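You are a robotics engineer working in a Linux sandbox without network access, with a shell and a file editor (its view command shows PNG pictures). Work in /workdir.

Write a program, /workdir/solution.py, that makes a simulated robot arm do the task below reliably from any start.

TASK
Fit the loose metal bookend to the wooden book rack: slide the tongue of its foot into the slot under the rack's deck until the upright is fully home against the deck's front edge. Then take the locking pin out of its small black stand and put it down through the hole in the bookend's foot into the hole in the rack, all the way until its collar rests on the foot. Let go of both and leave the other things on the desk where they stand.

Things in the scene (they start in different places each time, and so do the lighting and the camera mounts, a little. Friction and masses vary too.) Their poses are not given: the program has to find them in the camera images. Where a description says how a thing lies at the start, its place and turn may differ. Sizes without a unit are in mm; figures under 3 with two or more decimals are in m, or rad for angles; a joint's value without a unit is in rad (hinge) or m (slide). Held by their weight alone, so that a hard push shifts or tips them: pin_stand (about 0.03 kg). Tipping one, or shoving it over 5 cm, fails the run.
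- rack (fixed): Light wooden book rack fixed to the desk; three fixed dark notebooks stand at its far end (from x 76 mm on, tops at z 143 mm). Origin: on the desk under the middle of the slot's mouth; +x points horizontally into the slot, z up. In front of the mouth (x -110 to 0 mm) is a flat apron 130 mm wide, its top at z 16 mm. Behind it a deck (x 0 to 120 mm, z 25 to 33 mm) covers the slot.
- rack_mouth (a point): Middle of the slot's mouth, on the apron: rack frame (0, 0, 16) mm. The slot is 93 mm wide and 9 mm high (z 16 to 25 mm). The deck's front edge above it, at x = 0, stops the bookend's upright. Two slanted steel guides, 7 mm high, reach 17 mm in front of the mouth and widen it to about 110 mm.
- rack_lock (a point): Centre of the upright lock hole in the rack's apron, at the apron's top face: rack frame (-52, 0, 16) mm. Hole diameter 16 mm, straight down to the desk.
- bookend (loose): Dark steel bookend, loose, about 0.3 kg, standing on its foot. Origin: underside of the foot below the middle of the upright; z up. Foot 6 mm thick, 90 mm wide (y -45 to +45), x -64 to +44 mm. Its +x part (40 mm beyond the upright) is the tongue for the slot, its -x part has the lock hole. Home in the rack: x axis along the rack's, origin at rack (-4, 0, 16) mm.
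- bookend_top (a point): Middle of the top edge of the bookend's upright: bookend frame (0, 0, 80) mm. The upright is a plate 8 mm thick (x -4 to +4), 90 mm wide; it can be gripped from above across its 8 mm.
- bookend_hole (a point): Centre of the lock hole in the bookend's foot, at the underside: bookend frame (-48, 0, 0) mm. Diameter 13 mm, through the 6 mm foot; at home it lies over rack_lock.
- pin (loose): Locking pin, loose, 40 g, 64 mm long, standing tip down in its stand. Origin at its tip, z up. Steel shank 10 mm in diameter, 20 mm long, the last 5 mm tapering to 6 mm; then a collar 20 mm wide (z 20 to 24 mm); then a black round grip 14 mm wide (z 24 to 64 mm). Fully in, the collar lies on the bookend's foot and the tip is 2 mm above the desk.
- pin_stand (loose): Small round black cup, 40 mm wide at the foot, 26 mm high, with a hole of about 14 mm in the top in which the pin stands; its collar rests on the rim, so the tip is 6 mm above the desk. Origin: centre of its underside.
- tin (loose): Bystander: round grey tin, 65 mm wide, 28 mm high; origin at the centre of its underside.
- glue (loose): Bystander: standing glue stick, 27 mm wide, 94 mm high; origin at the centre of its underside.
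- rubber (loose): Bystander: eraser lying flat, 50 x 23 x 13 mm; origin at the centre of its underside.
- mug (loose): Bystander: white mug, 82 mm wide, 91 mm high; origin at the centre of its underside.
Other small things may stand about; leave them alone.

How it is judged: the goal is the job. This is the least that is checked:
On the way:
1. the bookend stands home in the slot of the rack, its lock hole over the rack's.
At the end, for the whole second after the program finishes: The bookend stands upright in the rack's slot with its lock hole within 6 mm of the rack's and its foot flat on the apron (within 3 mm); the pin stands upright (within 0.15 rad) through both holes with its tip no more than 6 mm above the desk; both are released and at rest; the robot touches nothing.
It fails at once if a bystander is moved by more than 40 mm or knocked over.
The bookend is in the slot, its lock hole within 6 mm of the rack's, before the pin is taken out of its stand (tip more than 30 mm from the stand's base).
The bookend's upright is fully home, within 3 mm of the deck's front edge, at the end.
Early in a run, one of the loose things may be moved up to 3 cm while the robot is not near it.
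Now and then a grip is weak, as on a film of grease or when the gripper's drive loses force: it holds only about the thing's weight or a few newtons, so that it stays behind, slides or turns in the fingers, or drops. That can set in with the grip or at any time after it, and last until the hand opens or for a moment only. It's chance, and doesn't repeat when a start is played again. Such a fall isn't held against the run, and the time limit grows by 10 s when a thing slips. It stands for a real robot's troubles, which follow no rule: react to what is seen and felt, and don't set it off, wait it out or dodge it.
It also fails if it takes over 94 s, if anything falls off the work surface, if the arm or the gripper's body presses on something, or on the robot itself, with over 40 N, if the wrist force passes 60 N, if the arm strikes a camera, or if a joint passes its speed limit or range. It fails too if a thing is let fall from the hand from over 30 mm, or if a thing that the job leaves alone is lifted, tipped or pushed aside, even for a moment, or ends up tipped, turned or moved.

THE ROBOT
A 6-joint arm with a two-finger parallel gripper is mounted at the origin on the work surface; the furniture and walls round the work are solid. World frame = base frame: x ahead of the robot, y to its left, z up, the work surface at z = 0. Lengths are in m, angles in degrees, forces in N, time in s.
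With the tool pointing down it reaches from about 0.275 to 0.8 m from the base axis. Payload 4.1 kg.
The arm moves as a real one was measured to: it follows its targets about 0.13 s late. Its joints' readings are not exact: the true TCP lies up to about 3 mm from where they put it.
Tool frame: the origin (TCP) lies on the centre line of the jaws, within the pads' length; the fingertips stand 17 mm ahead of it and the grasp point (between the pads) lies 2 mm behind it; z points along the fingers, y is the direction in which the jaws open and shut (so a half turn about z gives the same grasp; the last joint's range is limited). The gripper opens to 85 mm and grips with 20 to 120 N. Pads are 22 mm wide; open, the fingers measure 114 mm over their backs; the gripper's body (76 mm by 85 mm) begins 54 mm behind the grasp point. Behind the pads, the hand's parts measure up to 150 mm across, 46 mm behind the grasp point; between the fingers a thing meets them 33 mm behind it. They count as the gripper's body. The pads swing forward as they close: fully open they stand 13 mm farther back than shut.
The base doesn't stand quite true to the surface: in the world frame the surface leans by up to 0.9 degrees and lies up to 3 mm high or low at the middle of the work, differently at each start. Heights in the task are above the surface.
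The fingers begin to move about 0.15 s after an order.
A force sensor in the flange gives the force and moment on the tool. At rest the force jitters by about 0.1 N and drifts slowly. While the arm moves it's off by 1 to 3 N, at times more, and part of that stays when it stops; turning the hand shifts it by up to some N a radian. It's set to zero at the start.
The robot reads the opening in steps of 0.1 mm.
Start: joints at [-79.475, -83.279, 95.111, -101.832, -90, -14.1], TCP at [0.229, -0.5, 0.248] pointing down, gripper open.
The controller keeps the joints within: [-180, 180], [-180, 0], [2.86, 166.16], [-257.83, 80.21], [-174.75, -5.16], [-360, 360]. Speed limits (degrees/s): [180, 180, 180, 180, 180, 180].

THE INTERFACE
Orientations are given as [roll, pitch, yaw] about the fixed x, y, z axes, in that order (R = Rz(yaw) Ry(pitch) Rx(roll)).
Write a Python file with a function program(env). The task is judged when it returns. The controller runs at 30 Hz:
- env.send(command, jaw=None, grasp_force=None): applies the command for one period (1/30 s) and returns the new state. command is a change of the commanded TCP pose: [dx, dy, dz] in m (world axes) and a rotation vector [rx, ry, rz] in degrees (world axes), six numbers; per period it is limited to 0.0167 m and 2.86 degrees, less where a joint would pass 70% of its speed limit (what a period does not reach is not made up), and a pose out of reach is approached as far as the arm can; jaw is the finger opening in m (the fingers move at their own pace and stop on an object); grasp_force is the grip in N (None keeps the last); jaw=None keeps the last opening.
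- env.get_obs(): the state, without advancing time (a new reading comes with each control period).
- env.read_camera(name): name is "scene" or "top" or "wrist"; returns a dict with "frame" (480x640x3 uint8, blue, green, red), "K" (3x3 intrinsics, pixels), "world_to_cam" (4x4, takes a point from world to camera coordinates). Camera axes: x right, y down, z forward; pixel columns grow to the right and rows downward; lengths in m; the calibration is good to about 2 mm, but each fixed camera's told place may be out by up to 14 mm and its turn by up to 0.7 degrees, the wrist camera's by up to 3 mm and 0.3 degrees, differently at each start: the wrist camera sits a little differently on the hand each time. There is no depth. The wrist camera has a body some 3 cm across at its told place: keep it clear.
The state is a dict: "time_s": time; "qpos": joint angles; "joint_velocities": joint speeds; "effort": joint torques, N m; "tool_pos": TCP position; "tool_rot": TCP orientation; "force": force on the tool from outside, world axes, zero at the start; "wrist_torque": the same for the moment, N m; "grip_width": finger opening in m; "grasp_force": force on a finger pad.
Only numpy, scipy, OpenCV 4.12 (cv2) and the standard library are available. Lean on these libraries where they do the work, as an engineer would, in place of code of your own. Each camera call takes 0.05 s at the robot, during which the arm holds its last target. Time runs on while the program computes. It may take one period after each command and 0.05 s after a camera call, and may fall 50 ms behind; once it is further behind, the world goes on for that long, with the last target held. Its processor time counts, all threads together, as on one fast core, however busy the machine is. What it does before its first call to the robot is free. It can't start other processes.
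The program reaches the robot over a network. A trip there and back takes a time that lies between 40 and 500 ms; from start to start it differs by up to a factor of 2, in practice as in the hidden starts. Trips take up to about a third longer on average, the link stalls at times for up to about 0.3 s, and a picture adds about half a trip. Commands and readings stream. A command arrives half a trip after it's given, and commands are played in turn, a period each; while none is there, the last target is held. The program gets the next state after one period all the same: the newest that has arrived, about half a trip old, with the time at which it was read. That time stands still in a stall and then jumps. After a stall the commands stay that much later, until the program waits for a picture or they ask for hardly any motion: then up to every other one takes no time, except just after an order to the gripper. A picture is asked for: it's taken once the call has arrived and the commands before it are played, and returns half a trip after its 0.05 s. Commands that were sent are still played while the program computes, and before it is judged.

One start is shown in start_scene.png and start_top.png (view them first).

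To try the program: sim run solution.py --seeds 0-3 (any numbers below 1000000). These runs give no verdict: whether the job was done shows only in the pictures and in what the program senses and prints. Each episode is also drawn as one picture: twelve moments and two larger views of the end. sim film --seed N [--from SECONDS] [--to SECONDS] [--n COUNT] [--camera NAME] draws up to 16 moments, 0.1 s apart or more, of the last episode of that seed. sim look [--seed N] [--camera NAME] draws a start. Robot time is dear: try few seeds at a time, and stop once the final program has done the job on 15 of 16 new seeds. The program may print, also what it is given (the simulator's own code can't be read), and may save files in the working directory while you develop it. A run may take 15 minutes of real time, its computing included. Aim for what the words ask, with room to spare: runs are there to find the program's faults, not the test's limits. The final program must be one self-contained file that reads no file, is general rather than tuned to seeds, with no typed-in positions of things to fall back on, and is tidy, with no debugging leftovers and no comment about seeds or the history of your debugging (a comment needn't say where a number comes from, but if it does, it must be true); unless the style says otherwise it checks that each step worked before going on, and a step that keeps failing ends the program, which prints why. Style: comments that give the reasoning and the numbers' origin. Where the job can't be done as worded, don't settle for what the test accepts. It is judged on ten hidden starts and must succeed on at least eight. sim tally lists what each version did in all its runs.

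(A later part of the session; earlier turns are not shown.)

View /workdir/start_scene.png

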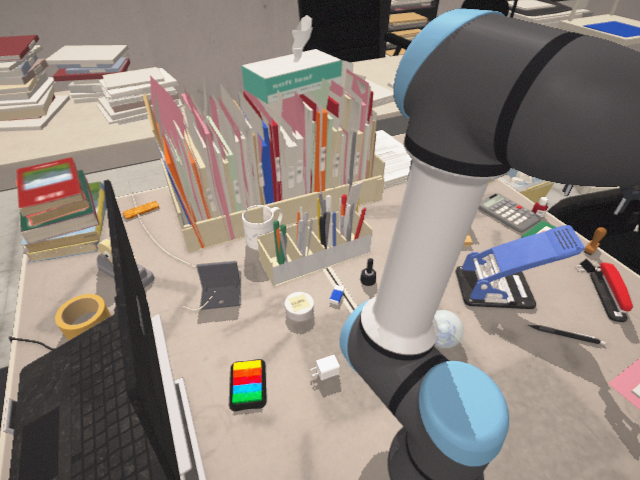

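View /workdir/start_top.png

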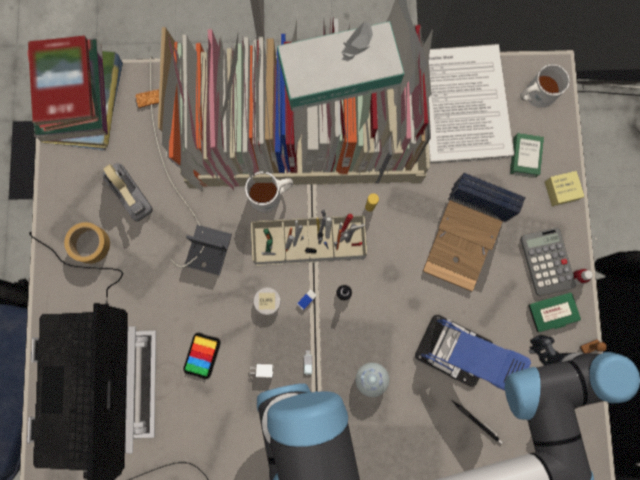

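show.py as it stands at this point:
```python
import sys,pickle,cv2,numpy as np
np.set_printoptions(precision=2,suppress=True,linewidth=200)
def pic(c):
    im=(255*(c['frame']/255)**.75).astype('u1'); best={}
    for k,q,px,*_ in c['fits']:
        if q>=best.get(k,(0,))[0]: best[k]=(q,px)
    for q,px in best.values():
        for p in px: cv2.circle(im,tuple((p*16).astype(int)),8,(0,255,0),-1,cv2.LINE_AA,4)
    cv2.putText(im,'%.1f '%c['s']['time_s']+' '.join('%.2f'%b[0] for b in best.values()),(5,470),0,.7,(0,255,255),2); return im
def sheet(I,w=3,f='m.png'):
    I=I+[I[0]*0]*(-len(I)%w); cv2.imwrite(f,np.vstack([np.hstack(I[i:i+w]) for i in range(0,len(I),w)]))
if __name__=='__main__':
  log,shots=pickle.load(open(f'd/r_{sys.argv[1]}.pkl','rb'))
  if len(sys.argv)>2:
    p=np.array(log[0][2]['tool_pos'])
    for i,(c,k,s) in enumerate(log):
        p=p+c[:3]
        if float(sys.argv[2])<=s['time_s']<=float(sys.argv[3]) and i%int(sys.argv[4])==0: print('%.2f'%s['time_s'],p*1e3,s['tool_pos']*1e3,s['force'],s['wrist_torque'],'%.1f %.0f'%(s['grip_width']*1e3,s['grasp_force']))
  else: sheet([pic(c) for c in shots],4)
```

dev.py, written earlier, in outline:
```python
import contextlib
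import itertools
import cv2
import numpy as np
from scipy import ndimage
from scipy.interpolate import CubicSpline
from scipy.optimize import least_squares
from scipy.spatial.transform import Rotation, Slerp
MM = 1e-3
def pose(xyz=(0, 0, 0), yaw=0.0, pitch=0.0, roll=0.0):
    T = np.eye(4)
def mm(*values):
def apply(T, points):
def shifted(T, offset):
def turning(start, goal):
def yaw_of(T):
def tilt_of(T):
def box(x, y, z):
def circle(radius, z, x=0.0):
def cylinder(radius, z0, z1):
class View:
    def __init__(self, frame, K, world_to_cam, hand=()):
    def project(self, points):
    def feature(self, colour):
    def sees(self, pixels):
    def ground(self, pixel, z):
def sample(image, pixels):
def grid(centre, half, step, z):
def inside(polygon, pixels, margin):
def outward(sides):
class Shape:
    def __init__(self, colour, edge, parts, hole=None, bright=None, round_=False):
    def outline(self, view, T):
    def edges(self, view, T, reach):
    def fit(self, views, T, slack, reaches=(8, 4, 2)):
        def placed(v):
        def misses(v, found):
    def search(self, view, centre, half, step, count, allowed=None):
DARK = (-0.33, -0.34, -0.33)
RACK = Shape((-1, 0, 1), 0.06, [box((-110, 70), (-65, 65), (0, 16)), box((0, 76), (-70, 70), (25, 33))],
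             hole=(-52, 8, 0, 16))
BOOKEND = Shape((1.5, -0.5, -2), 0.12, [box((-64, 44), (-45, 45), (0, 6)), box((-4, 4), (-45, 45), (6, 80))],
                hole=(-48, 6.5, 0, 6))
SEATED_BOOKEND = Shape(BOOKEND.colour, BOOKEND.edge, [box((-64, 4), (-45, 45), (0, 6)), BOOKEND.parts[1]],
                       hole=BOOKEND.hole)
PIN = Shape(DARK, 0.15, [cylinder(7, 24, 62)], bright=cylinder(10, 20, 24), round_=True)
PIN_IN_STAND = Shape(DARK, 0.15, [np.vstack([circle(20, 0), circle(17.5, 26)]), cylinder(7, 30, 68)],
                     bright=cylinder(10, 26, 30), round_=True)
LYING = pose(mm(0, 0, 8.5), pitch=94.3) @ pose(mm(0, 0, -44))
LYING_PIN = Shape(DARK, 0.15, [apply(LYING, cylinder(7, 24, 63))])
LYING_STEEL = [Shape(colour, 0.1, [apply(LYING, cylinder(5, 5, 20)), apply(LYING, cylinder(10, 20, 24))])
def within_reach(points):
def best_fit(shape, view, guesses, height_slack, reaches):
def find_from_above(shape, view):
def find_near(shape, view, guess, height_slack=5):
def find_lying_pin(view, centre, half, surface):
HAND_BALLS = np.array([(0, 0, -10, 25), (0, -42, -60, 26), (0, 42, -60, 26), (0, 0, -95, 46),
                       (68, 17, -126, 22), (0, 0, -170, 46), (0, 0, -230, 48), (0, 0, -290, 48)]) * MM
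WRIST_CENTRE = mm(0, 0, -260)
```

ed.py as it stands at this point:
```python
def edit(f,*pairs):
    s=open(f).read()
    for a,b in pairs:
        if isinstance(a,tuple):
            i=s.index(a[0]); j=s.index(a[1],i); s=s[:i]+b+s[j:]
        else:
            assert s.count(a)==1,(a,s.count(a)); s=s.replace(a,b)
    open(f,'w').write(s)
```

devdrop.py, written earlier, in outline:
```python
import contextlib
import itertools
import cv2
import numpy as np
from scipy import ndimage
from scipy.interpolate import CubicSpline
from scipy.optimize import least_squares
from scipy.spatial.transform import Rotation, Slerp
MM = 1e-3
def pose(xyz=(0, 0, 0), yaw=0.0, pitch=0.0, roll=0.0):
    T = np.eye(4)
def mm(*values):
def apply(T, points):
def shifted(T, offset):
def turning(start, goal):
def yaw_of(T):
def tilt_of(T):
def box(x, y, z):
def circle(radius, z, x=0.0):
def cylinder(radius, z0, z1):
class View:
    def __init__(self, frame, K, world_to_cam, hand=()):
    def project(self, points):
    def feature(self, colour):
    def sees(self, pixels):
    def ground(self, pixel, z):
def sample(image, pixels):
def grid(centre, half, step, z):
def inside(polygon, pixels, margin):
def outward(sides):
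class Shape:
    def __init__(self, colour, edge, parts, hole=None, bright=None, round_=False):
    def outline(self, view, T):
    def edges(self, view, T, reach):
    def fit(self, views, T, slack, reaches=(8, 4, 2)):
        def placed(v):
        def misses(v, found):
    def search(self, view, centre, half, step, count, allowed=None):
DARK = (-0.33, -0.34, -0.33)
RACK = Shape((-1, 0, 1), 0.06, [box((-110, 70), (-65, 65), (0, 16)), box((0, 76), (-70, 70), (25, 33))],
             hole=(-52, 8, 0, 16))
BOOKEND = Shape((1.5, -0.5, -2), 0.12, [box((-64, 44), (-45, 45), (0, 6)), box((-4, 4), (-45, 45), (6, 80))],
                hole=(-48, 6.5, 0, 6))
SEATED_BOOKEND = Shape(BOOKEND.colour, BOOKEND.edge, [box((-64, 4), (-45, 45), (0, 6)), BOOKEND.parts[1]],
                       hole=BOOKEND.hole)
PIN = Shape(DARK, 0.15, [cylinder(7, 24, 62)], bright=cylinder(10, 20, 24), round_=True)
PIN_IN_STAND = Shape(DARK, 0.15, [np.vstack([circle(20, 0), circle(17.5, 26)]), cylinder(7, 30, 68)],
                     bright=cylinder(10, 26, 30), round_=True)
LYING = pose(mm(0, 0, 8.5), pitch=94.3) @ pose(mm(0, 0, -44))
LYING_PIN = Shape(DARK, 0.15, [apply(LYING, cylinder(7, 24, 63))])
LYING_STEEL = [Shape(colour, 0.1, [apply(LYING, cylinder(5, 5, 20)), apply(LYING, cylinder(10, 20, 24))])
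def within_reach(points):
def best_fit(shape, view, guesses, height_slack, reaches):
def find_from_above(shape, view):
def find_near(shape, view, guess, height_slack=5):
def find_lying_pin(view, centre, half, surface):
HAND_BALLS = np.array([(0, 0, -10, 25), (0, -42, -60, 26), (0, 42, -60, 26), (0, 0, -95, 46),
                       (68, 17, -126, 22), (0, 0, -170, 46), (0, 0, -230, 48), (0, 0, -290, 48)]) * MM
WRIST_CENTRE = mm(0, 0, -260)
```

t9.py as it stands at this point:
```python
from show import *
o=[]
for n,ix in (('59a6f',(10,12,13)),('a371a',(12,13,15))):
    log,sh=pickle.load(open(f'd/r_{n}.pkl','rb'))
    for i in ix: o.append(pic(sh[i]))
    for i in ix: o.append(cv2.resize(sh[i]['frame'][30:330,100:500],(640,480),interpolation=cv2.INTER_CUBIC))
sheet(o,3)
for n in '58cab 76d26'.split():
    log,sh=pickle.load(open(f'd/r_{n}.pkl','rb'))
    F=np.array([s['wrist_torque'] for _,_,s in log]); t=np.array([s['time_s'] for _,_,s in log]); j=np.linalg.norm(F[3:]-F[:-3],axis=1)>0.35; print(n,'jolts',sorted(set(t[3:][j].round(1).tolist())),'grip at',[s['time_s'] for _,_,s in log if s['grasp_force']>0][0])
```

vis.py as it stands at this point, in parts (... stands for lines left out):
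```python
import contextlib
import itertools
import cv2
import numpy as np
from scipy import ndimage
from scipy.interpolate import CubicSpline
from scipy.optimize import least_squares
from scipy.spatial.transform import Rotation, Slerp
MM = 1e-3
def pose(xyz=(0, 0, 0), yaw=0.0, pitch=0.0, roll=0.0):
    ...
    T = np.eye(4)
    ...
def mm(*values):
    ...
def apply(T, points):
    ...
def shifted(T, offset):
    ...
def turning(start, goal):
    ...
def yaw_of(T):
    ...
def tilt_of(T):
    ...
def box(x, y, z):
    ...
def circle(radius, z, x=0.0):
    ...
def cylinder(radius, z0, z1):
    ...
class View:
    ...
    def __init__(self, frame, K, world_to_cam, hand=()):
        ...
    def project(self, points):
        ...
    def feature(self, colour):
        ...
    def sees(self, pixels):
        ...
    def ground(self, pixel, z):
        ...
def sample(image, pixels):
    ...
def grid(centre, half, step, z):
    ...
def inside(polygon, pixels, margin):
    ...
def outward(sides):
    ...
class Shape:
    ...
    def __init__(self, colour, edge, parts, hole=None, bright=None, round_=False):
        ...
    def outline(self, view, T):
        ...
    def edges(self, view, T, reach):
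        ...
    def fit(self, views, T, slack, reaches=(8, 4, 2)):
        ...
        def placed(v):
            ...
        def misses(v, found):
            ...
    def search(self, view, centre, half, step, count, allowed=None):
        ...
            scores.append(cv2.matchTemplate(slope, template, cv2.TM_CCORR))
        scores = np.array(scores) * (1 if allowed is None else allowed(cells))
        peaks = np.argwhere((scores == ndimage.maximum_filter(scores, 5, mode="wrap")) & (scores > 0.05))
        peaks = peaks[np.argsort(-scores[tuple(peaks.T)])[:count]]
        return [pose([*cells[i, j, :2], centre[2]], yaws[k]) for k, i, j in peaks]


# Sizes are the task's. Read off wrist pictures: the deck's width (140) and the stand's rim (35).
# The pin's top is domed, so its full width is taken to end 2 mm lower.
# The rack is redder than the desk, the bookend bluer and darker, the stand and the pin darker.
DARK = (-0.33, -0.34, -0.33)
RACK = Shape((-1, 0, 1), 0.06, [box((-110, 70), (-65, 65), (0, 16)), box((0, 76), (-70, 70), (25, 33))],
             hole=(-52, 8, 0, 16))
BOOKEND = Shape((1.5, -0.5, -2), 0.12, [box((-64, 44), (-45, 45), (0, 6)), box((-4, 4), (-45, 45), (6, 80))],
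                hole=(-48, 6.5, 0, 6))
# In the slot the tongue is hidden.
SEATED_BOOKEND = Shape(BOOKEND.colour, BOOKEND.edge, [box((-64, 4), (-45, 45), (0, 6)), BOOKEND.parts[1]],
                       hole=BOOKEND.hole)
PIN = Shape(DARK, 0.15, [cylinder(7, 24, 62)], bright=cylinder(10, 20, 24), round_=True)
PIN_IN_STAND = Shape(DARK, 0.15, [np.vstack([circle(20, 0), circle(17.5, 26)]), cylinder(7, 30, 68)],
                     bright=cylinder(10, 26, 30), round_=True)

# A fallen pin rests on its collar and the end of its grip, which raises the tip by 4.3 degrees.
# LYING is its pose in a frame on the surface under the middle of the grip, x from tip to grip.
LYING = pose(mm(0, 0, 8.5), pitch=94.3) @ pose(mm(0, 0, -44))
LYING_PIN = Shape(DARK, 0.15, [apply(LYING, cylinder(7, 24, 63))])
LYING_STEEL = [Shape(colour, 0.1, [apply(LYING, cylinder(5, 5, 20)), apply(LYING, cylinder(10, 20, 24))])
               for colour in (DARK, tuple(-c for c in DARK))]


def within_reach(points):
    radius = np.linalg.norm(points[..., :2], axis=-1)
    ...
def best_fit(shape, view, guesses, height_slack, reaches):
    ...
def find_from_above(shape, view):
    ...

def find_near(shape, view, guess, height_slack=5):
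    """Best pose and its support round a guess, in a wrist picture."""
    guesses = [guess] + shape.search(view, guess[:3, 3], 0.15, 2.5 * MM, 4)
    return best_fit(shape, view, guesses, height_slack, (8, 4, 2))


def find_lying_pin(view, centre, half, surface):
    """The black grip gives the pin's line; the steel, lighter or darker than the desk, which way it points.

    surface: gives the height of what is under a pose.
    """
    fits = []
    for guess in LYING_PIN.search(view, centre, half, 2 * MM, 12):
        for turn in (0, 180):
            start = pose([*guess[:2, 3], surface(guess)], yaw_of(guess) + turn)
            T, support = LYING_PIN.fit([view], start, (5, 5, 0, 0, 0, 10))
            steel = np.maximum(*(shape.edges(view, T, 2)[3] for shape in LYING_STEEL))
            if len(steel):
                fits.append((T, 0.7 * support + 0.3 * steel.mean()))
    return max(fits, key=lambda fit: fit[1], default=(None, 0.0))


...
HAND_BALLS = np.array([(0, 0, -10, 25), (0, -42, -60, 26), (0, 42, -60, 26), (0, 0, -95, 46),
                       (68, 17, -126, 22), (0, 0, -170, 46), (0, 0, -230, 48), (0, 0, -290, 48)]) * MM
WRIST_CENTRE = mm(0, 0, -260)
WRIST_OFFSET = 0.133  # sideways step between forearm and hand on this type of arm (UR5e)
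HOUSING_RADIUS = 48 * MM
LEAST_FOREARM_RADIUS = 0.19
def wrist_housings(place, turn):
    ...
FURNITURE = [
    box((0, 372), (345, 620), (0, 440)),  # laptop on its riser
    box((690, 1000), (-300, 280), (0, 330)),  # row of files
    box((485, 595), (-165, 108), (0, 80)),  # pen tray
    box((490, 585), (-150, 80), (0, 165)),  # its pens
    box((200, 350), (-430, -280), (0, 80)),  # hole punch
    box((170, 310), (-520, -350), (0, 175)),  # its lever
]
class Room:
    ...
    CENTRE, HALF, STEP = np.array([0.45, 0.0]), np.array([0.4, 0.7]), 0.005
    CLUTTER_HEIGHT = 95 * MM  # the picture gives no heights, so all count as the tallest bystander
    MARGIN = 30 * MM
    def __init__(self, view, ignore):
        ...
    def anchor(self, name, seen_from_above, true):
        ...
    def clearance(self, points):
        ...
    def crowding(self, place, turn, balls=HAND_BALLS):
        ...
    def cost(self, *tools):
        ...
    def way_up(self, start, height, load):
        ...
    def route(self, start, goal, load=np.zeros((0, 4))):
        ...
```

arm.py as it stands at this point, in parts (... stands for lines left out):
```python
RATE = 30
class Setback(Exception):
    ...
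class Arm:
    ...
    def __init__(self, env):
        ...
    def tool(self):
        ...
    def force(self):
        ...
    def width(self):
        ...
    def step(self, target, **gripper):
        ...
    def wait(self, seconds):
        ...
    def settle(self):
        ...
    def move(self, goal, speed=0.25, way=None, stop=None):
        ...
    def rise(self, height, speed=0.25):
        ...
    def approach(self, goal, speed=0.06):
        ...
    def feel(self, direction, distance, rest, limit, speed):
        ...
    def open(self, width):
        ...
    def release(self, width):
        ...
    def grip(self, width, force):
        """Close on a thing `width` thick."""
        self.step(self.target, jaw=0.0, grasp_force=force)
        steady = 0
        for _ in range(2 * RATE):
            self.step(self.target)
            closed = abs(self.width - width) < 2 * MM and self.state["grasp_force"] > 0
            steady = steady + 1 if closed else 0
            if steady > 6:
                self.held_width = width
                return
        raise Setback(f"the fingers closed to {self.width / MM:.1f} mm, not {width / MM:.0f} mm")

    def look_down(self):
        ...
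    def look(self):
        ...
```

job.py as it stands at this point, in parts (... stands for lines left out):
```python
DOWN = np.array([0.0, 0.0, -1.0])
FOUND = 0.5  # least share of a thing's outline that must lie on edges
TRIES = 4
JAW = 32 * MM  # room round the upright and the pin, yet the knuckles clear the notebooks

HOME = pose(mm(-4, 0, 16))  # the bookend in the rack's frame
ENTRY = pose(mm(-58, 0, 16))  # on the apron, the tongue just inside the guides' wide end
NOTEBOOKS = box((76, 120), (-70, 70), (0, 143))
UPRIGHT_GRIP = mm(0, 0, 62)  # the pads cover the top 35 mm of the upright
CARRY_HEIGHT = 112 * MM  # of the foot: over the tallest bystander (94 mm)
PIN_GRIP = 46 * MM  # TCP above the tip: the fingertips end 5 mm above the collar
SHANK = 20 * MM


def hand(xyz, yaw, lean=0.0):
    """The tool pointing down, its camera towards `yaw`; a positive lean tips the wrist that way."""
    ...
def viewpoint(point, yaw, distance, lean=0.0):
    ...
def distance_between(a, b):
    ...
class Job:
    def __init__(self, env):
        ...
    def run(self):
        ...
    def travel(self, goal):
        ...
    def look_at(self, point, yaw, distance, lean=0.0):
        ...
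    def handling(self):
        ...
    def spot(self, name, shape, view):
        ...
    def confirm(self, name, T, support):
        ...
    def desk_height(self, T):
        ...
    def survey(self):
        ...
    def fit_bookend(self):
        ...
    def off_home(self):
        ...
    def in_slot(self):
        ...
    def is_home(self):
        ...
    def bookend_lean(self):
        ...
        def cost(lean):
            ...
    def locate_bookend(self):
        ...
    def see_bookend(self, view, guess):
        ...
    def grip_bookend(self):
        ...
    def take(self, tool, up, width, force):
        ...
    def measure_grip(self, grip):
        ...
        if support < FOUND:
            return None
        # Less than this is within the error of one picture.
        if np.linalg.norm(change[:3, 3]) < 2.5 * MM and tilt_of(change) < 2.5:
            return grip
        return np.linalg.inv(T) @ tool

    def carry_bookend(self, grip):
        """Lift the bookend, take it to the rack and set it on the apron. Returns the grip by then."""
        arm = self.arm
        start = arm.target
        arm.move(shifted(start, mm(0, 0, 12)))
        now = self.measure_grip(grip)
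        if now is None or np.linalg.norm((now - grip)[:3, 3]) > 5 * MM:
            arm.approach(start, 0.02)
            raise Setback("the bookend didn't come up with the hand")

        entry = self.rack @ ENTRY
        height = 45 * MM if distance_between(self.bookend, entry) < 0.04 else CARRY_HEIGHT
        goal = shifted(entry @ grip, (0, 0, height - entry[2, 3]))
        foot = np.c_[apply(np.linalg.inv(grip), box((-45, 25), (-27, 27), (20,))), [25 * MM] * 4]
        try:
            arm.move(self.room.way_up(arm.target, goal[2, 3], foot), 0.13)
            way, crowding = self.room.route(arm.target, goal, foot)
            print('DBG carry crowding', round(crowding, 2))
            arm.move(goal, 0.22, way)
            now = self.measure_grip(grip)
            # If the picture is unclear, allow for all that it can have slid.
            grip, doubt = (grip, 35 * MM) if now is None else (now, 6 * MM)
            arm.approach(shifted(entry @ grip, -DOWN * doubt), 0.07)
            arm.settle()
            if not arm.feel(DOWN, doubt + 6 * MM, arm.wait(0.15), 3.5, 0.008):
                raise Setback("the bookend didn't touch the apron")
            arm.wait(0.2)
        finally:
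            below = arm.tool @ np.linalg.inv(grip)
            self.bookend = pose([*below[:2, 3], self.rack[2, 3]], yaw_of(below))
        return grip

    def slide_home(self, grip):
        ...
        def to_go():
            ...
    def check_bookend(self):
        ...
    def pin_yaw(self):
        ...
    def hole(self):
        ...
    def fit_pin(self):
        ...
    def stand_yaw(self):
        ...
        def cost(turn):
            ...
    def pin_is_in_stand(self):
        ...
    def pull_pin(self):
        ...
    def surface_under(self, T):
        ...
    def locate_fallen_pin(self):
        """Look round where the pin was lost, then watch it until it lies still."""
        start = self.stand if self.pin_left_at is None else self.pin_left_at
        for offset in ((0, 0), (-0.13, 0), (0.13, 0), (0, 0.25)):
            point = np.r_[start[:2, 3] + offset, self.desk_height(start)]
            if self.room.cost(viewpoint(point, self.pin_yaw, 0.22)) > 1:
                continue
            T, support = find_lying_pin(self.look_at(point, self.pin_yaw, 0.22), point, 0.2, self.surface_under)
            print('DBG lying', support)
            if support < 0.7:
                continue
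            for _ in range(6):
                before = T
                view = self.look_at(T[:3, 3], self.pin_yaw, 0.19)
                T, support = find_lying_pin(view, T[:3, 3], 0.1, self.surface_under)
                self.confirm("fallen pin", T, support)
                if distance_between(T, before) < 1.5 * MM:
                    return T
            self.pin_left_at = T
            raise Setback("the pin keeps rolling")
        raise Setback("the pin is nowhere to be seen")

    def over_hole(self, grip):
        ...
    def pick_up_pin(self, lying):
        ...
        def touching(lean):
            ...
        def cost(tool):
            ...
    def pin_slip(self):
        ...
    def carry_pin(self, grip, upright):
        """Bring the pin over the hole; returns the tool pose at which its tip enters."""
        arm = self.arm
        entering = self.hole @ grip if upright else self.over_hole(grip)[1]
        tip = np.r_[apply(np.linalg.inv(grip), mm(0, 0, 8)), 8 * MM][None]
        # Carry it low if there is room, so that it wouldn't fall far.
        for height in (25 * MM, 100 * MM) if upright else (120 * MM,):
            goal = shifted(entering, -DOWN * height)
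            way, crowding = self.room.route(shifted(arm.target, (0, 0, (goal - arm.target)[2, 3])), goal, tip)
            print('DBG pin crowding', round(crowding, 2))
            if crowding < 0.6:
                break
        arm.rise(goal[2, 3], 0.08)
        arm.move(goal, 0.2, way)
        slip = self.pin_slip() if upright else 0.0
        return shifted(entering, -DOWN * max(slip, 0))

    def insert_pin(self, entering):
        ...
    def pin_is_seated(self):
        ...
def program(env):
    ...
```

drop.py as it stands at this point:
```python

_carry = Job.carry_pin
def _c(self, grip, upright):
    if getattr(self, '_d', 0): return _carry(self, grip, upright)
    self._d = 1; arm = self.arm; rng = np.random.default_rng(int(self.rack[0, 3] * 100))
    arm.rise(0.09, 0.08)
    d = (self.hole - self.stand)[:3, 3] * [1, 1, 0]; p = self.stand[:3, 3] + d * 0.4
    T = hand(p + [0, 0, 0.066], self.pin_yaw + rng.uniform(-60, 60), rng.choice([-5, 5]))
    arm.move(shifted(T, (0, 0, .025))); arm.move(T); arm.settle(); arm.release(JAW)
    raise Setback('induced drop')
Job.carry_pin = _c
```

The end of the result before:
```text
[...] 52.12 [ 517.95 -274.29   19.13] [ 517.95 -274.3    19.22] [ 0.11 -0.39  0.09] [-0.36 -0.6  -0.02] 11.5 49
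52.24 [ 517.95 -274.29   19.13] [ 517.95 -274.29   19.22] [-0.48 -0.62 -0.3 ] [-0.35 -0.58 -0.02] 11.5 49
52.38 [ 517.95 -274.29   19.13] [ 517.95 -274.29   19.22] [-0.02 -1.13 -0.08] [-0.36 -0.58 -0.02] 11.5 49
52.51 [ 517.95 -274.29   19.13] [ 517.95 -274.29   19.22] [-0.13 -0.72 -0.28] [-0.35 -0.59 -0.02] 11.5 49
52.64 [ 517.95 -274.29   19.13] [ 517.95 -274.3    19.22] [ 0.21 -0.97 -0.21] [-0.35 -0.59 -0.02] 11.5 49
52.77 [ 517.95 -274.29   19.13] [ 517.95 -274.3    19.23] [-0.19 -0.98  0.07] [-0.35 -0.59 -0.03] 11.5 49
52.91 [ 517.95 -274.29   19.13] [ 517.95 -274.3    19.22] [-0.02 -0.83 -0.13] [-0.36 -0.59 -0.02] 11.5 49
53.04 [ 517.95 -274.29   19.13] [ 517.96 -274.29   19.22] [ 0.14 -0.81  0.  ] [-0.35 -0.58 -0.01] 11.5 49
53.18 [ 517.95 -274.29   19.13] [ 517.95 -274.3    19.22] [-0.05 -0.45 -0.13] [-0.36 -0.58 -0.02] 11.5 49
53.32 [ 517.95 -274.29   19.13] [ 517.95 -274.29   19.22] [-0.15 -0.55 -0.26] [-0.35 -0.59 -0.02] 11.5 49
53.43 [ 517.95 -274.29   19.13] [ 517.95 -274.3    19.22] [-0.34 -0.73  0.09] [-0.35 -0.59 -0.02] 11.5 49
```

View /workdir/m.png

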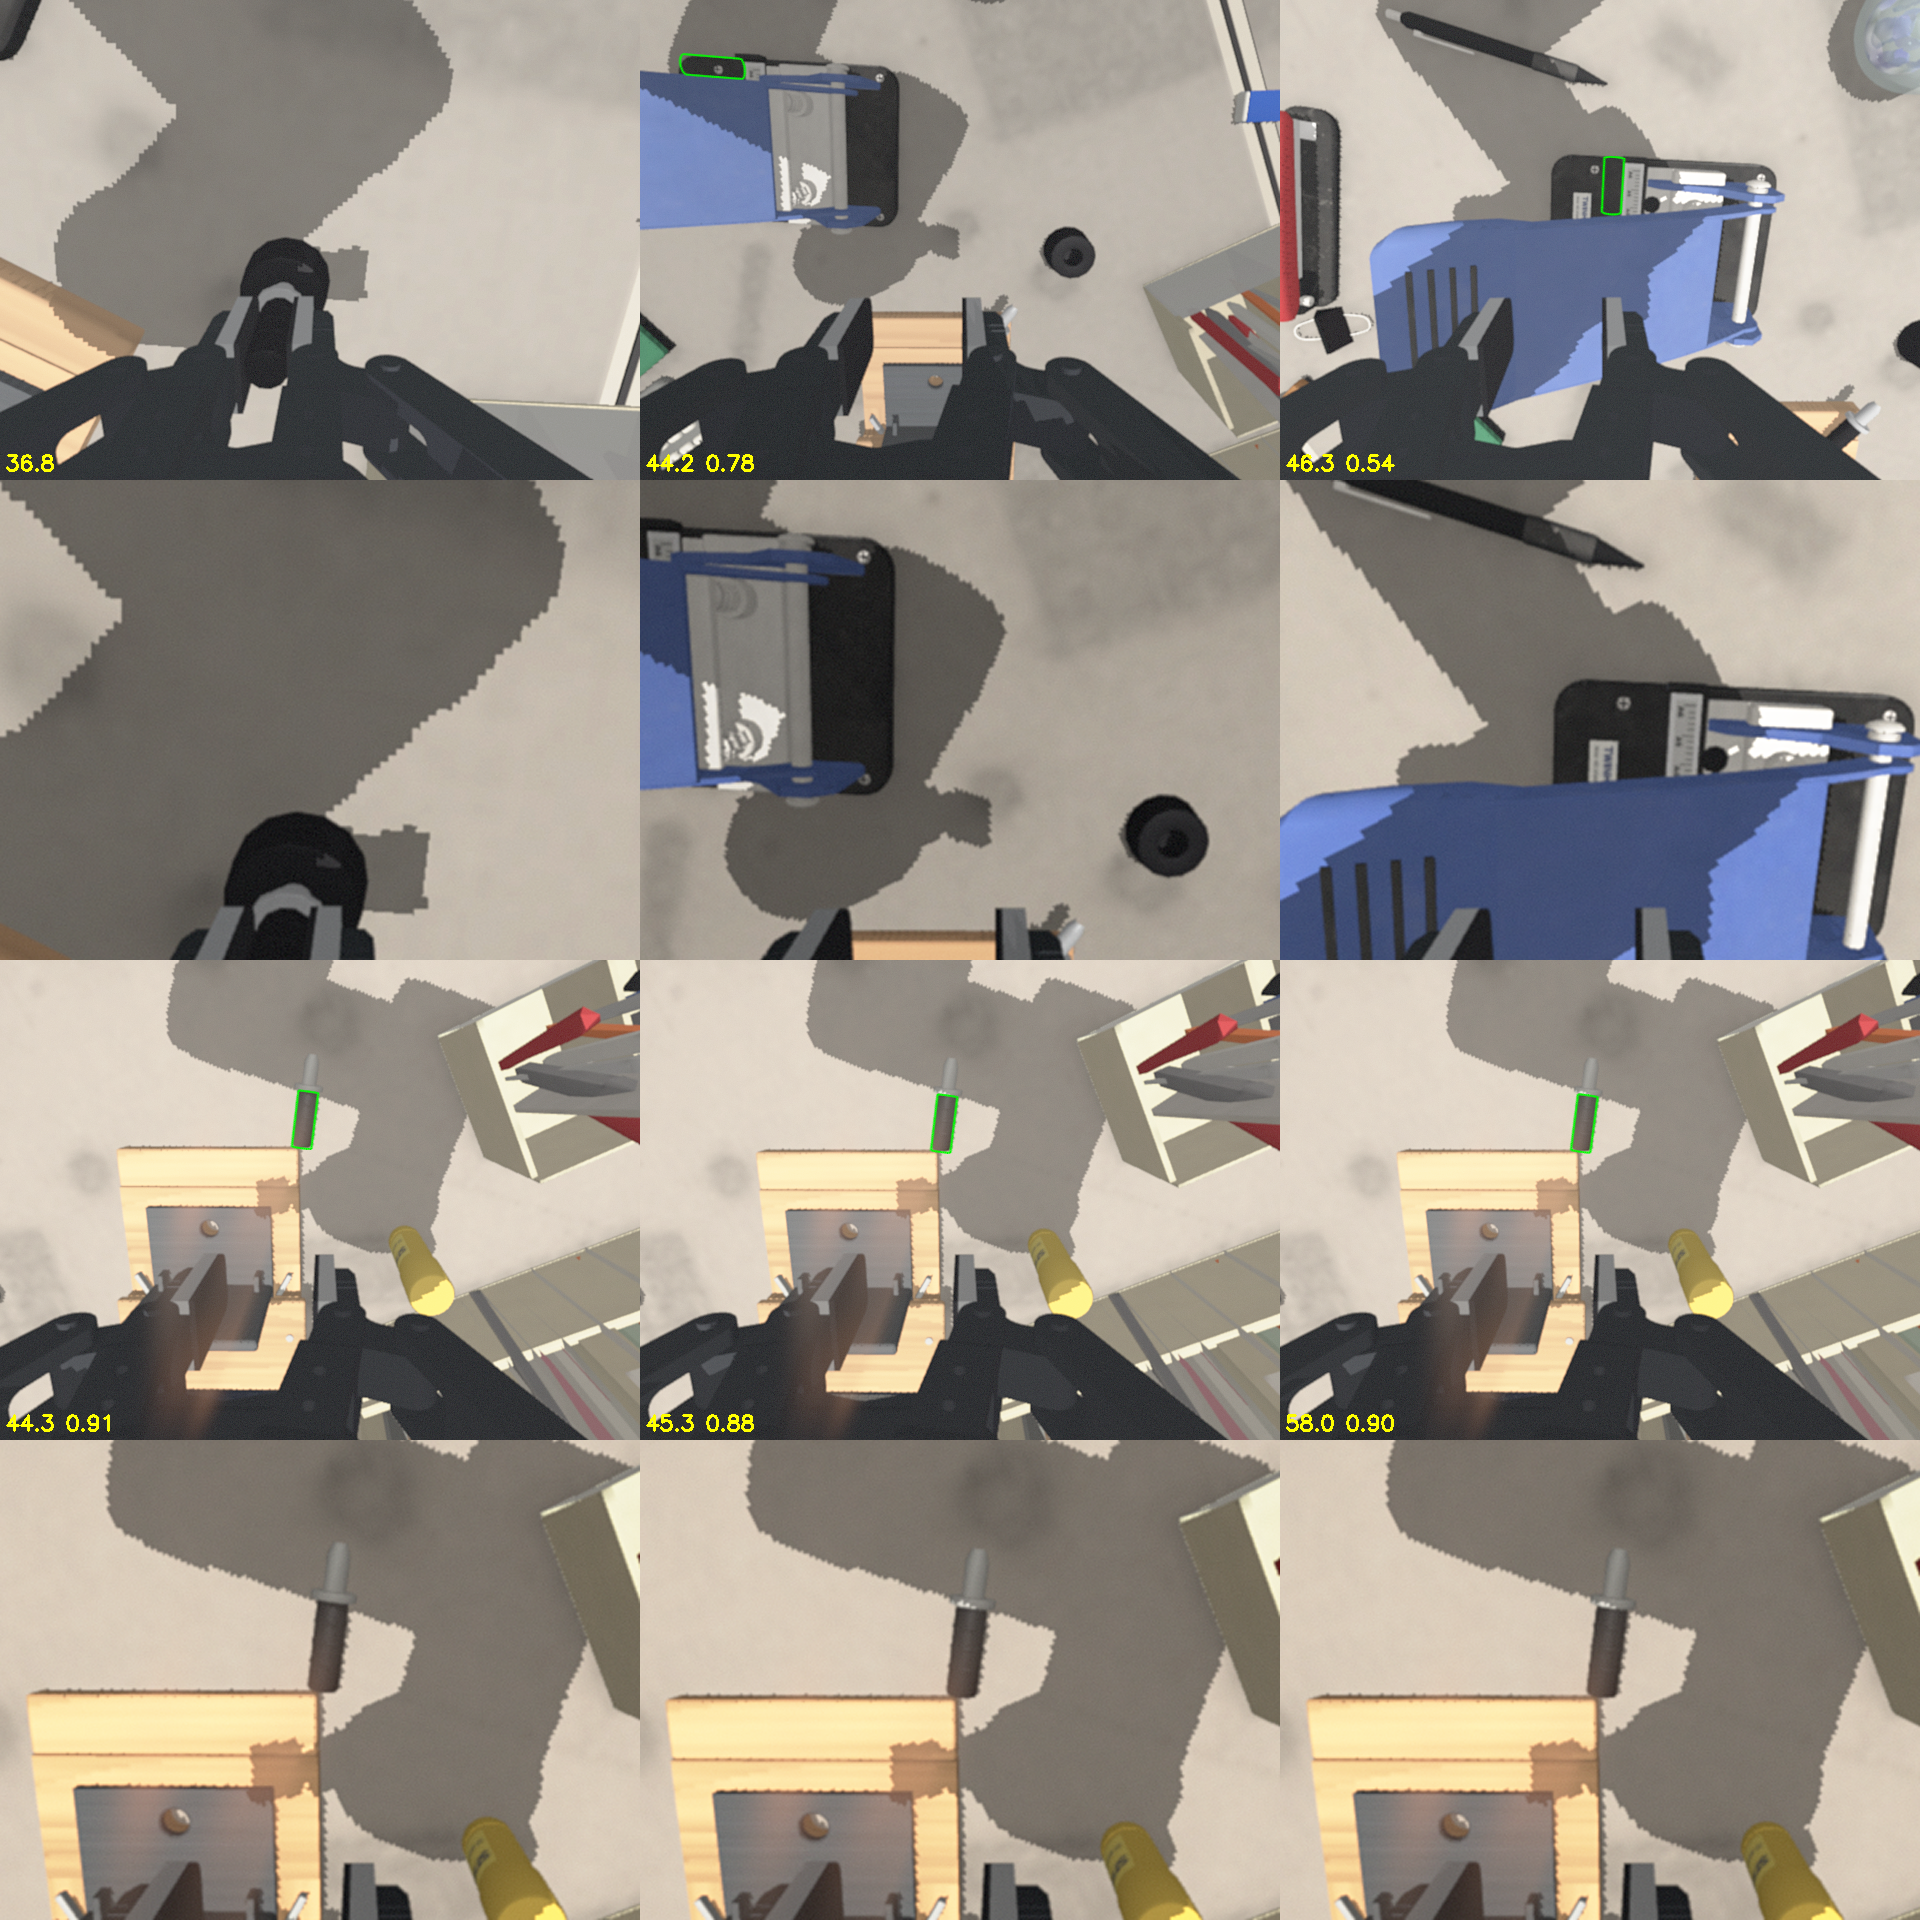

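```bash
cd /workdir; python3 show.py 58cab 16.2 17.6 2; cat > t10.py <<'E'
from dev import *
from show import *
import glob
def mk(c):
    v=View(c['frame'],c['K'],c['world_to_cam']); v.P=c['fits'][0][4]; v.free[295:]=0; return v
log,sh=pickle.load(open('d/r_59a6f.pkl','rb')); sheet([pic(sh[11]),cv2.resize(pic(sh[11])[80:320,100:420],(640,480))],2)
R=[pickle.load(open(f'd/r_{n}.pkl','rb'))[1][9] for n in '58cab 76d26 59a6f a371a 3595d 9de24 971af 66cbd f8a59 689a1'.split()]
for base,rim,col in [(20,17.5,10),(20,17,10),(19.5,17,10),(19.5,17.5,10),(19.5,16.5,10),(19,17,10)]:
    S=Shape(DARK,.15,[np.vstack([circle(base,0),circle(rim,26)]),cylinder(7,30,68)],bright=cylinder(col,26,30),round_=True)
    F=[S.fit([mk(c)],max(c['fits'],key=lambda f:f[1])[3],(10,10,0,0,0,0)) for c in R]
    print(base,rim,np.array([f[1] for f in F]),np.array([PIN.edges(mk(c),shifted(f[0],mm(0,0,6)),3)[3].mean() for c,f in zip(R,F)]))
for n,i,p in (('6f430',12,(.413,-.142,0)),('59a6f',12,(.44,-.212,0))):
    c=pickle.load(open(f'd/r_{n}.pkl','rb'))[1][i]; v=View(c['frame'],c['K'],c['world_to_cam']); T,q=PIN_IN_STAND.fit([v],pose(p),(10,10,0,0,0,0)); print('empty',q,PIN.edges(v,shifted(T,mm(0,0,6)),3)[3].mean())
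E
python3 t10.py; sim film --seed 2 --from 16.5 --to 17.3 --n 6 --camera wrist
```

View /workdir/m.png

```text
16.26 [463.01 160.09 174.  ] [499.33 190.66 173.82] [-0.75 -0.53 -5.06] [-0.93  0.27  0.01] 7.0 79
16.32 [450.11 148.46 174.  ] [488.21 181.36 173.87] [ 0.54 -0.38 -3.23] [-0.93  0.27  0.  ] 7.0 79
16.39 [436.72 135.84 174.  ] [476.41 171.29 173.91] [ 0.41 -1.93 -4.26] [-0.93  0.29  0.01] 7.0 79
16.46 [423.49 122.65 174.  ] [464.09 160.47 173.96] [-0.7  -1.68 -4.95] [-0.92  0.31  0.01] 7.0 79
16.52 [409.78 108.01 174.  ] [451.24 148.79 174.  ] [ 0.23 -2.52 -4.55] [-0.92  0.31  0.03] 7.0 79
16.59 [396.69  92.83 174.  ] [438.09 136.29 174.04] [ 0.52 -1.92 -3.65] [-0.92  0.32  0.03] 7.0 79
16.66 [383.58  76.15 174.  ] [424.74 122.84 174.07] [ 0.03 -0.44 -5.23] [-0.92  0.34  0.02] 7.0 79
16.73 [371.35  58.78 174.  ] [411.39 108.46 174.08] [-2.63 -2.04 -4.88] [-0.9   0.34  0.04] 7.0 79
16.79 [359.75  40.06 174.  ] [398.21  93.04 174.07] [-1.29 -1.43 -4.8 ] [-0.9   0.35  0.04] 7.0 79
16.79 [349.33  20.41 174.  ] [398.21  93.04 174.07] [-1.29 -1.43 -4.8 ] [-0.9   0.35  0.04] 7.0 79
16.79 [340.33  -0.09 174.  ] [398.21  93.04 174.07] [-1.29 -1.43 -4.8 ] [-0.9   0.35  0.04] 7.0 79
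16.98 [332.88 -21.75 174.  ] [369.18  54.13 173.96] [-1.72 -2.99 -5.87] [-1.27  0.54  0.06] 7.0 79
17.05 [327.38 -43.98 174.  ] [366.26  50.2  173.98] [ 1.22  2.27 -3.68] [-0.54  0.09 -0.01] 7.0 79
17.12 [323.97 -66.67 174.  ] [359.59  39.15 173.82] [-0.95  2.42 -5.92] [-0.62  0.2   0.02] 7.0 79
17.19 [322.79 -89.65 174.  ] [351.34  22.7  173.74] [-1.94 -0.63 -4.23] [-0.82  0.34  0.02] 7.0 79
17.26 [ 323.96 -112.49  174.  ] [343.09   3.29 173.73] [-0.73  1.22 -4.39] [-0.9   0.39  0.05] 7.0 79
17.32 [ 327.48 -134.96  174.  ] [336.71 -14.91 173.74] [-0.16  1.41 -2.5 ] [-0.92  0.42  0.05] 7.0 79
17.39 [ 333.25 -156.88  174.  ] [330.24 -39.32 173.81] [-1.18  0.83 -4.11] [-0.94  0.45  0.06] 7.0 79
17.45 [ 340.87 -177.55  174.  ] [326.85 -58.81 173.91] [-0.54  0.62 -6.38] [-0.94  0.45  0.06] 7.0 79
17.52 [ 350.22 -197.4   174.  ] [324.82 -84.19 174.05] [-2.58  0.65 -3.71] [-0.97  0.48  0.06] 7.0 79
17.59 [ 360.84 -216.01  174.  ] [ 325.39 -106.84  174.2 ] [ 1.12 -0.28 -3.32] [-0.99  0.48  0.05] 7.0 79
20 17.5 [0.81 0.79 0.67 0.78 0.77 0.93 0.76 0.78 0.82 0.81] [0.83 0.76 0.92 0.88 0.78 0.76 0.93 0.85 0.85 0.96]
20 17 [0.9  0.86 0.7  0.86 0.87 0.98 0.82 0.79 0.97 0.92] [0.84 0.74 0.93 0.88 0.8  0.79 0.97 0.86 0.86 0.96]
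19.5 17 [1.   0.98 0.86 0.89 0.99 0.97 0.98 0.97 1.   0.96] [0.84 0.74 0.93 0.88 0.8  0.78 0.97 0.86 0.87 0.96]
19.5 17.5 [0.97 0.96 0.88 0.84 1.   1.   0.96 0.93 1.   0.97] [0.83 0.76 0.94 0.88 0.77 0.76 0.94 0.84 0.85 0.95]
19.5 16.5 [0.94 0.91 0.77 0.85 0.89 0.78 0.86 0.91 0.86 0.89] [0.85 0.77 0.93 0.88 0.81 0.78 0.97 0.88 0.87 0.97]
19 17 [0.97 0.95 0.87 0.88 0.97 0.86 0.95 0.91 0.95 0.87] [0.83 0.75 0.93 0.89 0.78 0.76 0.95 0.86 0.85 0.95]
empty 0.4245932102203369 0.09294711
empty 0.4190199077129364 0.17688094
picture: /workdir/pics/part_1_2.png
```

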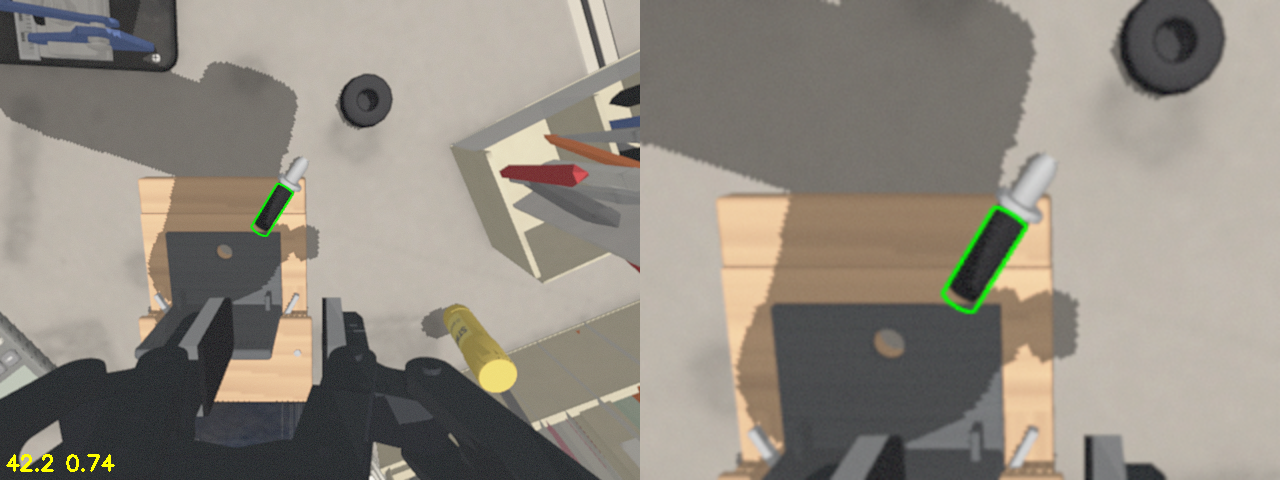

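```bash
cd /workdir; python3 - <<'E'
from ed import edit
edit('vis.py',("circle(20, 0), circle(17.5, 26)","circle(19.5, 0), circle(17.2, 26)"),("cylinder(7, 24, 63)","cylinder(7, 24.5, 62.5)"),
("the deck's width (140) and the stand's rim (35).","the deck's width and the stand's two radii."),
("def find_lying_pin(view, centre, half, surface):","def find_lying_pin(view, centre, half, surface, allowed):"),
("half, 2 * MM, 12):","half, 2.5 * MM, 12, allowed):"),
("    surface: gives the height of what is under a pose.","    surface: gives the height of what is under a pose. allowed: tells the places where it can be."))
edit('arm.py',("            closed = abs(self.width - width) < 2 * MM and","            # The fingers flex, so the reading is 1 to 2.5 mm under the thing's width.\n            closed = -4 * MM < self.width - width < 2 * MM and"))
edit('job.py',
(("            T, support = find_lying_pin(self.look_at","            for _ in range(6)"),'''            T, support = look(point, 0.22, 0.2)
            print('DBG lying', support)
            if support < 0.6:
                continue
'''),
(("                view = self.look_at(T[:3, 3], self.pin_yaw","                self.confirm(\"fallen"),'''                T, support = look(T[:3, 3], 0.19, 0.1)
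'''),
('''        start = self.stand if self.pin_left_at is None''','''        def was_bare(places):
            return within_reach(places) & (self.room.clearance(places) > 0)

        def look(point, distance, half):
            view = self.look_at(point, self.pin_yaw, distance)
            return find_lying_pin(view, point, half, self.surface_under, was_bare)

        start = self.stand if self.pin_left_at is None'''),
('''        arm.rise(goal[2, 3], 0.08)
''','''        arm.rise(goal[2, 3], 0.08)
        # A pin that hangs lower than planned would drag its stand along.
        if upright and self.pin_slip() > 4 * MM:
            raise Setback("the pin slid in the fingers as it was lifted")
'''),
(("    def carry_bookend","            way, crowding = self.room.route(arm.target, goal, foot)"),'''    def lift_bookend(self, grip, height, foot):
        """Lift in two stages, and bring it back if it slides in either."""
        arm = self.arm
        clear = shifted(arm.target, mm(0, 0, 12))
        for stage in (clear, self.room.way_up(clear, height, foot)):
            arm.move(stage, 0.13)
            now = self.measure_grip(grip)
            slid = MOST_SLIDE if now is None else np.linalg.norm((now - grip)[:3, 3])
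            if slid > 5 * MM:
                if stage is not clear:
                    arm.approach(shifted(clear, -DOWN * slid), 0.08)
                raise Setback("the bookend slid in the fingers as it was lifted")

    def carry_bookend(self, grip):
        """Take the bookend to the rack and set it on the apron. Returns the grip as it is by then."""
        arm = self.arm
        entry = self.rack @ ENTRY
        height = 60 * MM if distance_between(self.bookend, entry) < 0.04 else CARRY_HEIGHT
        goal = shifted(entry @ grip, (0, 0, height - entry[2, 3]))
        foot = np.c_[apply(np.linalg.inv(grip), box((-45, 25), (-27, 27), (20,))), [25 * MM] * 4]
        try:
            self.lift_bookend(grip, goal[2, 3], foot)
'''),
("(grip, 35 * MM) if now","(grip, MOST_SLIDE) if now"),
("mm(0, 0, 62)  # the pads cover the top 35 mm of the upright\n","mm(0, 0, 62)  # the TCP in the bookend's frame\nMOST_SLIDE = 35 * MM  # so much of the upright is then between the pads\n"))
E
cat vis.py arm.py job.py dbg.py > dev.py; cat dev.py drop.py > devdrop.py
cat > dropb.py <<'E'

_sl = Job.slide_home
def _s(self, grip):
    if getattr(self, '_b', 0): return _sl(self, grip)
    self._b = 1; arm = self.arm; k = int(self.rack[0, 3] * 1000) % 2
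    if MODE == 0:
        arm.feel(self.rack[:3, 0], 0.035, arm.wait(.15), 9, 0.018)
    else:
        arm.move(shifted(arm.target, mm(0, 0, 8)))
        arm.move(self.rack @ pose(mm(-118, 10, 22), 25) @ grip); arm.settle()
    below = arm.tool @ np.linalg.inv(grip); self.bookend = pose([*below[:2, 3], self.rack[2, 3]], yaw_of(below))
    arm.release(JAW); raise Setback('induced drop')
Job.slide_home = _s
E
for m in 0 1; do (cat dev.py dropb.py; echo "MODE=$m") > devb$m.py; done
python3 -c "import devdrop,devb0" && { sim run devdrop.py --seeds 0,19,21; sim run devb0.py --seeds 8; sim run devb1.py --seeds 13; } > o.txt; grep -vE "DBG (rack|shift|lean|pin \[)|printed" o.txt
```

```text
seed 0: ran (79.34 s, 4.03 s of it while the program computed)
  peaks (forces smoothed over 0.04 s; joint_speed as a share of its limit): {'wrist_N': 23.32, 'joint_speed': 0.54}
    DBG bookend [0.5227 0.306  0.0055] 10.7 0.0 0.91
    DBG bookend [0.5225 0.3061 0.0059] 10.7 0.0 0.98
    DBG grip [ -0.198    0.2332 -11.3898] 0.6 0.93
    16 s, trying to fit the bookend: the bookend slid in the fingers as it was lifted
    DBG bookend [0.5228 0.3062 0.0054] 10.9 0.0 0.99
    DBG bookend [0.5227 0.3061 0.0058] 10.8 0.0 0.98
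    DBG grip [-0.311   0.1743  0.4302] 0.9 0.94
    DBG grip [-0.2998  0.2499  0.5357] 1.5 0.98
    DBG carry crowding 0.64
    DBG grip [-0.3197  0.3037  0.2279] 1.2 0.96
    DBG slide True [-0.3712  0.     -1.2178]
    DBG bookend [ 0.5418 -0.3815  0.0154] -24.6 0.0 0.82
    DBG home [-0.2632 -0.2349 -2.3247] 39.3
    DBG pin slip [-2.] 1.4557528
    49 s, trying to put the pin in: induced drop
    DBG lying 0.66728675
    DBG fallen pin [ 0.4821 -0.3082  0.0177] -57.3 0.0 0.8
    DBG fallen pin [ 0.4823 -0.3081  0.0177] -57.7 0.0 0.83
    DBG pick [(6.2, 6.2), (4.1, 5.5), (12.4, 12.4), (1.7, 4.7), (5.1, 5.1), (2.5, 4.3), (11.2, 11.2)]
    DBG pin crowding 0.0
    DBG depth True 3.3214696520018765
    DBG depth True 20.138719865215133
    DBG seated [ 1.1262 -1.3042 -0.9849] 1.1 0.95
    Done: the bookend is home and the pin is in.
    log 59a6f t 77.9167
seed 19: ran (69.47 s, 3.52 s of it while the program computed)
  peaks (forces smoothed over 0.04 s; joint_speed as a share of its limit): {'wrist_N': 28.93, 'joint_speed': 0.53}
    DBG bookend [0.5162 0.2187 0.0012] 6.4 0.0 0.92
    DBG bookend [0.5161 0.2189 0.0016] 6.4 0.0 0.92
    DBG grip [0.2308 0.4697 1.0428] 1.4 0.99
    DBG grip [0.3457 0.3811 0.7754] 1.7 0.97
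    DBG carry crowding 0.83
    DBG grip [0.321  0.711  0.4161] 1.0 0.96
    DBG slide True [-0.9075 -0.     -1.5164]
    DBG bookend [ 0.6018 -0.3861  0.0124] -23.3 0.0 0.89
    DBG home [-0.1962 -0.7029 -3.0134] 31.5917
    DBG pin slip [-1.] 1.3336926
    42 s, trying to put the pin in: induced drop
    DBG lying 0.75039375
    DBG fallen pin [ 0.5146 -0.2687 -0.0006] 152.4 0.0 0.87
    DBG fallen pin [ 0.5155 -0.2692 -0.0006] -28.0 0.0 0.85
    DBG pick [(4.8, 5.1), (3.9, 4.6), (13.8, 13.8), (1.7, 3.7), (2.8, 3.1), (0.9, 1.6), (11.1, 11.1)]
    DBG pin crowding 0.0
    DBG depth True 20.394254986916923
    DBG seated [-2.0818 -0.6442 -1.2506] 1.6 0.91
    Done: the bookend is home and the pin is in.
    log a371a t 68.0333
seed 21: ran (51.31 s, 4.67 s of it while the program computed)
  peaks (forces smoothed over 0.04 s; joint_speed as a share of its limit): {'wrist_N': 24.6, 'joint_speed': 0.42}
    DBG bookend [0.4847 0.2061 0.001 ] -20.3 0.0 0.86
    DBG bookend [0.4847 0.206  0.0008] -20.4 0.0 0.85
    DBG grip [0.4834 0.2135 0.125 ] 0.5 0.99
    DBG grip [0.479  0.2143 0.1824] 0.2 0.98
    DBG carry crowding 0.43
    DBG grip [ 0.5353  0.3622 -0.0076] 0.1 1.0
    DBG slide True [0.2074 0.     0.0168]
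    DBG bookend [ 0.5276 -0.2991  0.0192] -22.3 0.0 0.88
    DBG home [-0.4185 -0.8746 -1.4869] 30.0333
    DBG pin slip [-3.5] 1.6729922
    40 s, trying to put the pin in: induced drop
    DBG lying 0.81099474
    DBG fallen pin [ 0.4321 -0.1492  0.0031] 108.3 0.0 0.82
    DBG pick [(10.6, 11.0), (7.5, 9.3), (19.6, 19.6), (6.3, 8.3), (9.8, 10.5), (6.7, 8.6), (18.6, 18.6)]
    44 s, trying to put the pin in: there is no room for the hand where the pin lies
    DBG lying 0.8003493
    DBG fallen pin [ 0.4322 -0.149   0.0031] 108.9 0.0 0.81
    DBG pick [(10.6, 11.0), (7.5, 9.3), (19.8, 19.8), (6.4, 8.3), (9.9, 10.6), (6.7, 8.6), (18.9, 18.9)]
    47 s, trying to put the pin in: there is no room for the hand where the pin lies
    DBG lying 0.8872354
    DBG fallen pin [ 0.4321 -0.1491  0.0031] 109.2 0.0 0.76
    DBG pick [(10.6, 11.0), (7.4, 9.3), (19.8, 19.8), (6.3, 8.3), (9.9, 10.6), (6.7, 8.5), (19.0, 19.0)]
    50 s, trying to put the pin in: there is no room for the hand where the pin lies
    Stopped: couldn't put the pin in in 4 tries.
    log abaf5 t 49.8917
seed 0 drawn, picture: /workdir/pics/film_31_0.png
seed 19 drawn, picture: /workdir/pics/film_31_19.png
seed 21 drawn, picture: /workdir/pics/film_31_21.png
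3 run
seed 8: ran (55.93 s, 3.32 s of it while the program computed)
  peaks (forces smoothed over 0.04 s; joint_speed as a share of its limit): {'wrist_N': 20.63, 'joint_speed': 0.45}
    DBG bookend [ 0.6196  0.2858 -0.002 ] -16.7 0.0 0.93
    DBG bookend [ 0.6197  0.286  -0.0018] -16.8 0.0 0.9
    DBG grip [ 0.3873 -0.4691  0.7462] 0.1 0.93
    DBG grip [ 0.3394 -0.357   0.8649] 0.1 0.88
    DBG carry crowding 0.82
    DBG grip [ 0.4569 -0.3434  0.7104] 0.1 0.9
    27 s, trying to fit the bookend: induced drop
    DBG bookend [ 0.5043 -0.3961  0.0167] 3.9 0.0 0.86
    DBG bookend [ 0.5044 -0.3959  0.0171] 4.0 0.0 0.83
    DBG slide True [ 0.1012 -0.501  -0.6839]
    DBG bookend [ 0.5228 -0.3955  0.0154] 3.9 0.0 0.85
    DBG home [-0.225  -1.4029 -2.3635] 38.5833
    DBG pin slip [-3.] 1.8040762
    DBG pin crowding 0.11
    DBG pin slip [-2.5] 1.7767148
    DBG pin slip [-3.] 1.8447251
    DBG depth True 20.10214111891588
    DBG seated [-0.9501  0.4581 -0.9715] 1.0 0.98
    Done: the bookend is home and the pin is in.
    log 2b7c9 t 54.525
seed 8 drawn, picture: /workdir/pics/film_32_8.png
1 run
seed 13: ran (64.63 s, 3.87 s of it while the program computed)
  peaks (forces smoothed over 0.04 s; joint_speed as a share of its limit): {'wrist_N': 20.78, 'joint_speed': 0.45}
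    DBG bookend [0.5444 0.2354 0.0022] -49.1 0.0 0.9
    DBG bookend [0.5444 0.2354 0.0021] -49.3 0.0 0.91
    DBG grip [0.4201 0.443  0.0472] 0.1 0.99
    DBG grip [ 0.4553  0.5669 -0.0514] 0.3 1.0
    DBG carry crowding 0.6
    DBG grip [0.4196 0.4618 0.2562] 0.4 0.98
    26 s, trying to fit the bookend: induced drop
    DBG bookend [ 0.4801 -0.3513  0.0136] 9.0 10.2 0.89
    DBG bookend [ 0.4802 -0.3511  0.014 ] 9.0 10.4 0.86
    DBG grip [0.4142 0.8733 1.1398] 0.1 0.99
    DBG grip [0.4276 0.918  1.1431] 0.6 1.0
    DBG carry crowding 0.0
    DBG grip [0.4755 0.6986 1.5136] 1.3 0.98
    DBG slide True [ 0.2794  0.     -1.0669]
    DBG bookend [ 0.5853 -0.3906  0.0148] -15.6 0.0 0.84
    DBG home [-0.056  -0.5037 -1.4201] 46.525
    DBG pin slip [-3.5] 1.1992831
    DBG pin crowding 0.12
    DBG pin slip [-3.5] 1.1710777
    DBG pin slip [-3.5] 1.2154841
    DBG depth True 20.19216696004191
    DBG seated [-0.451   0.2954 -0.6083] 0.5 0.97
    Done: the bookend is home and the pin is in.
    log 43cfe t 63.2167
seed 13 drawn, picture: /workdir/pics/film_33_13.png
1 run
```

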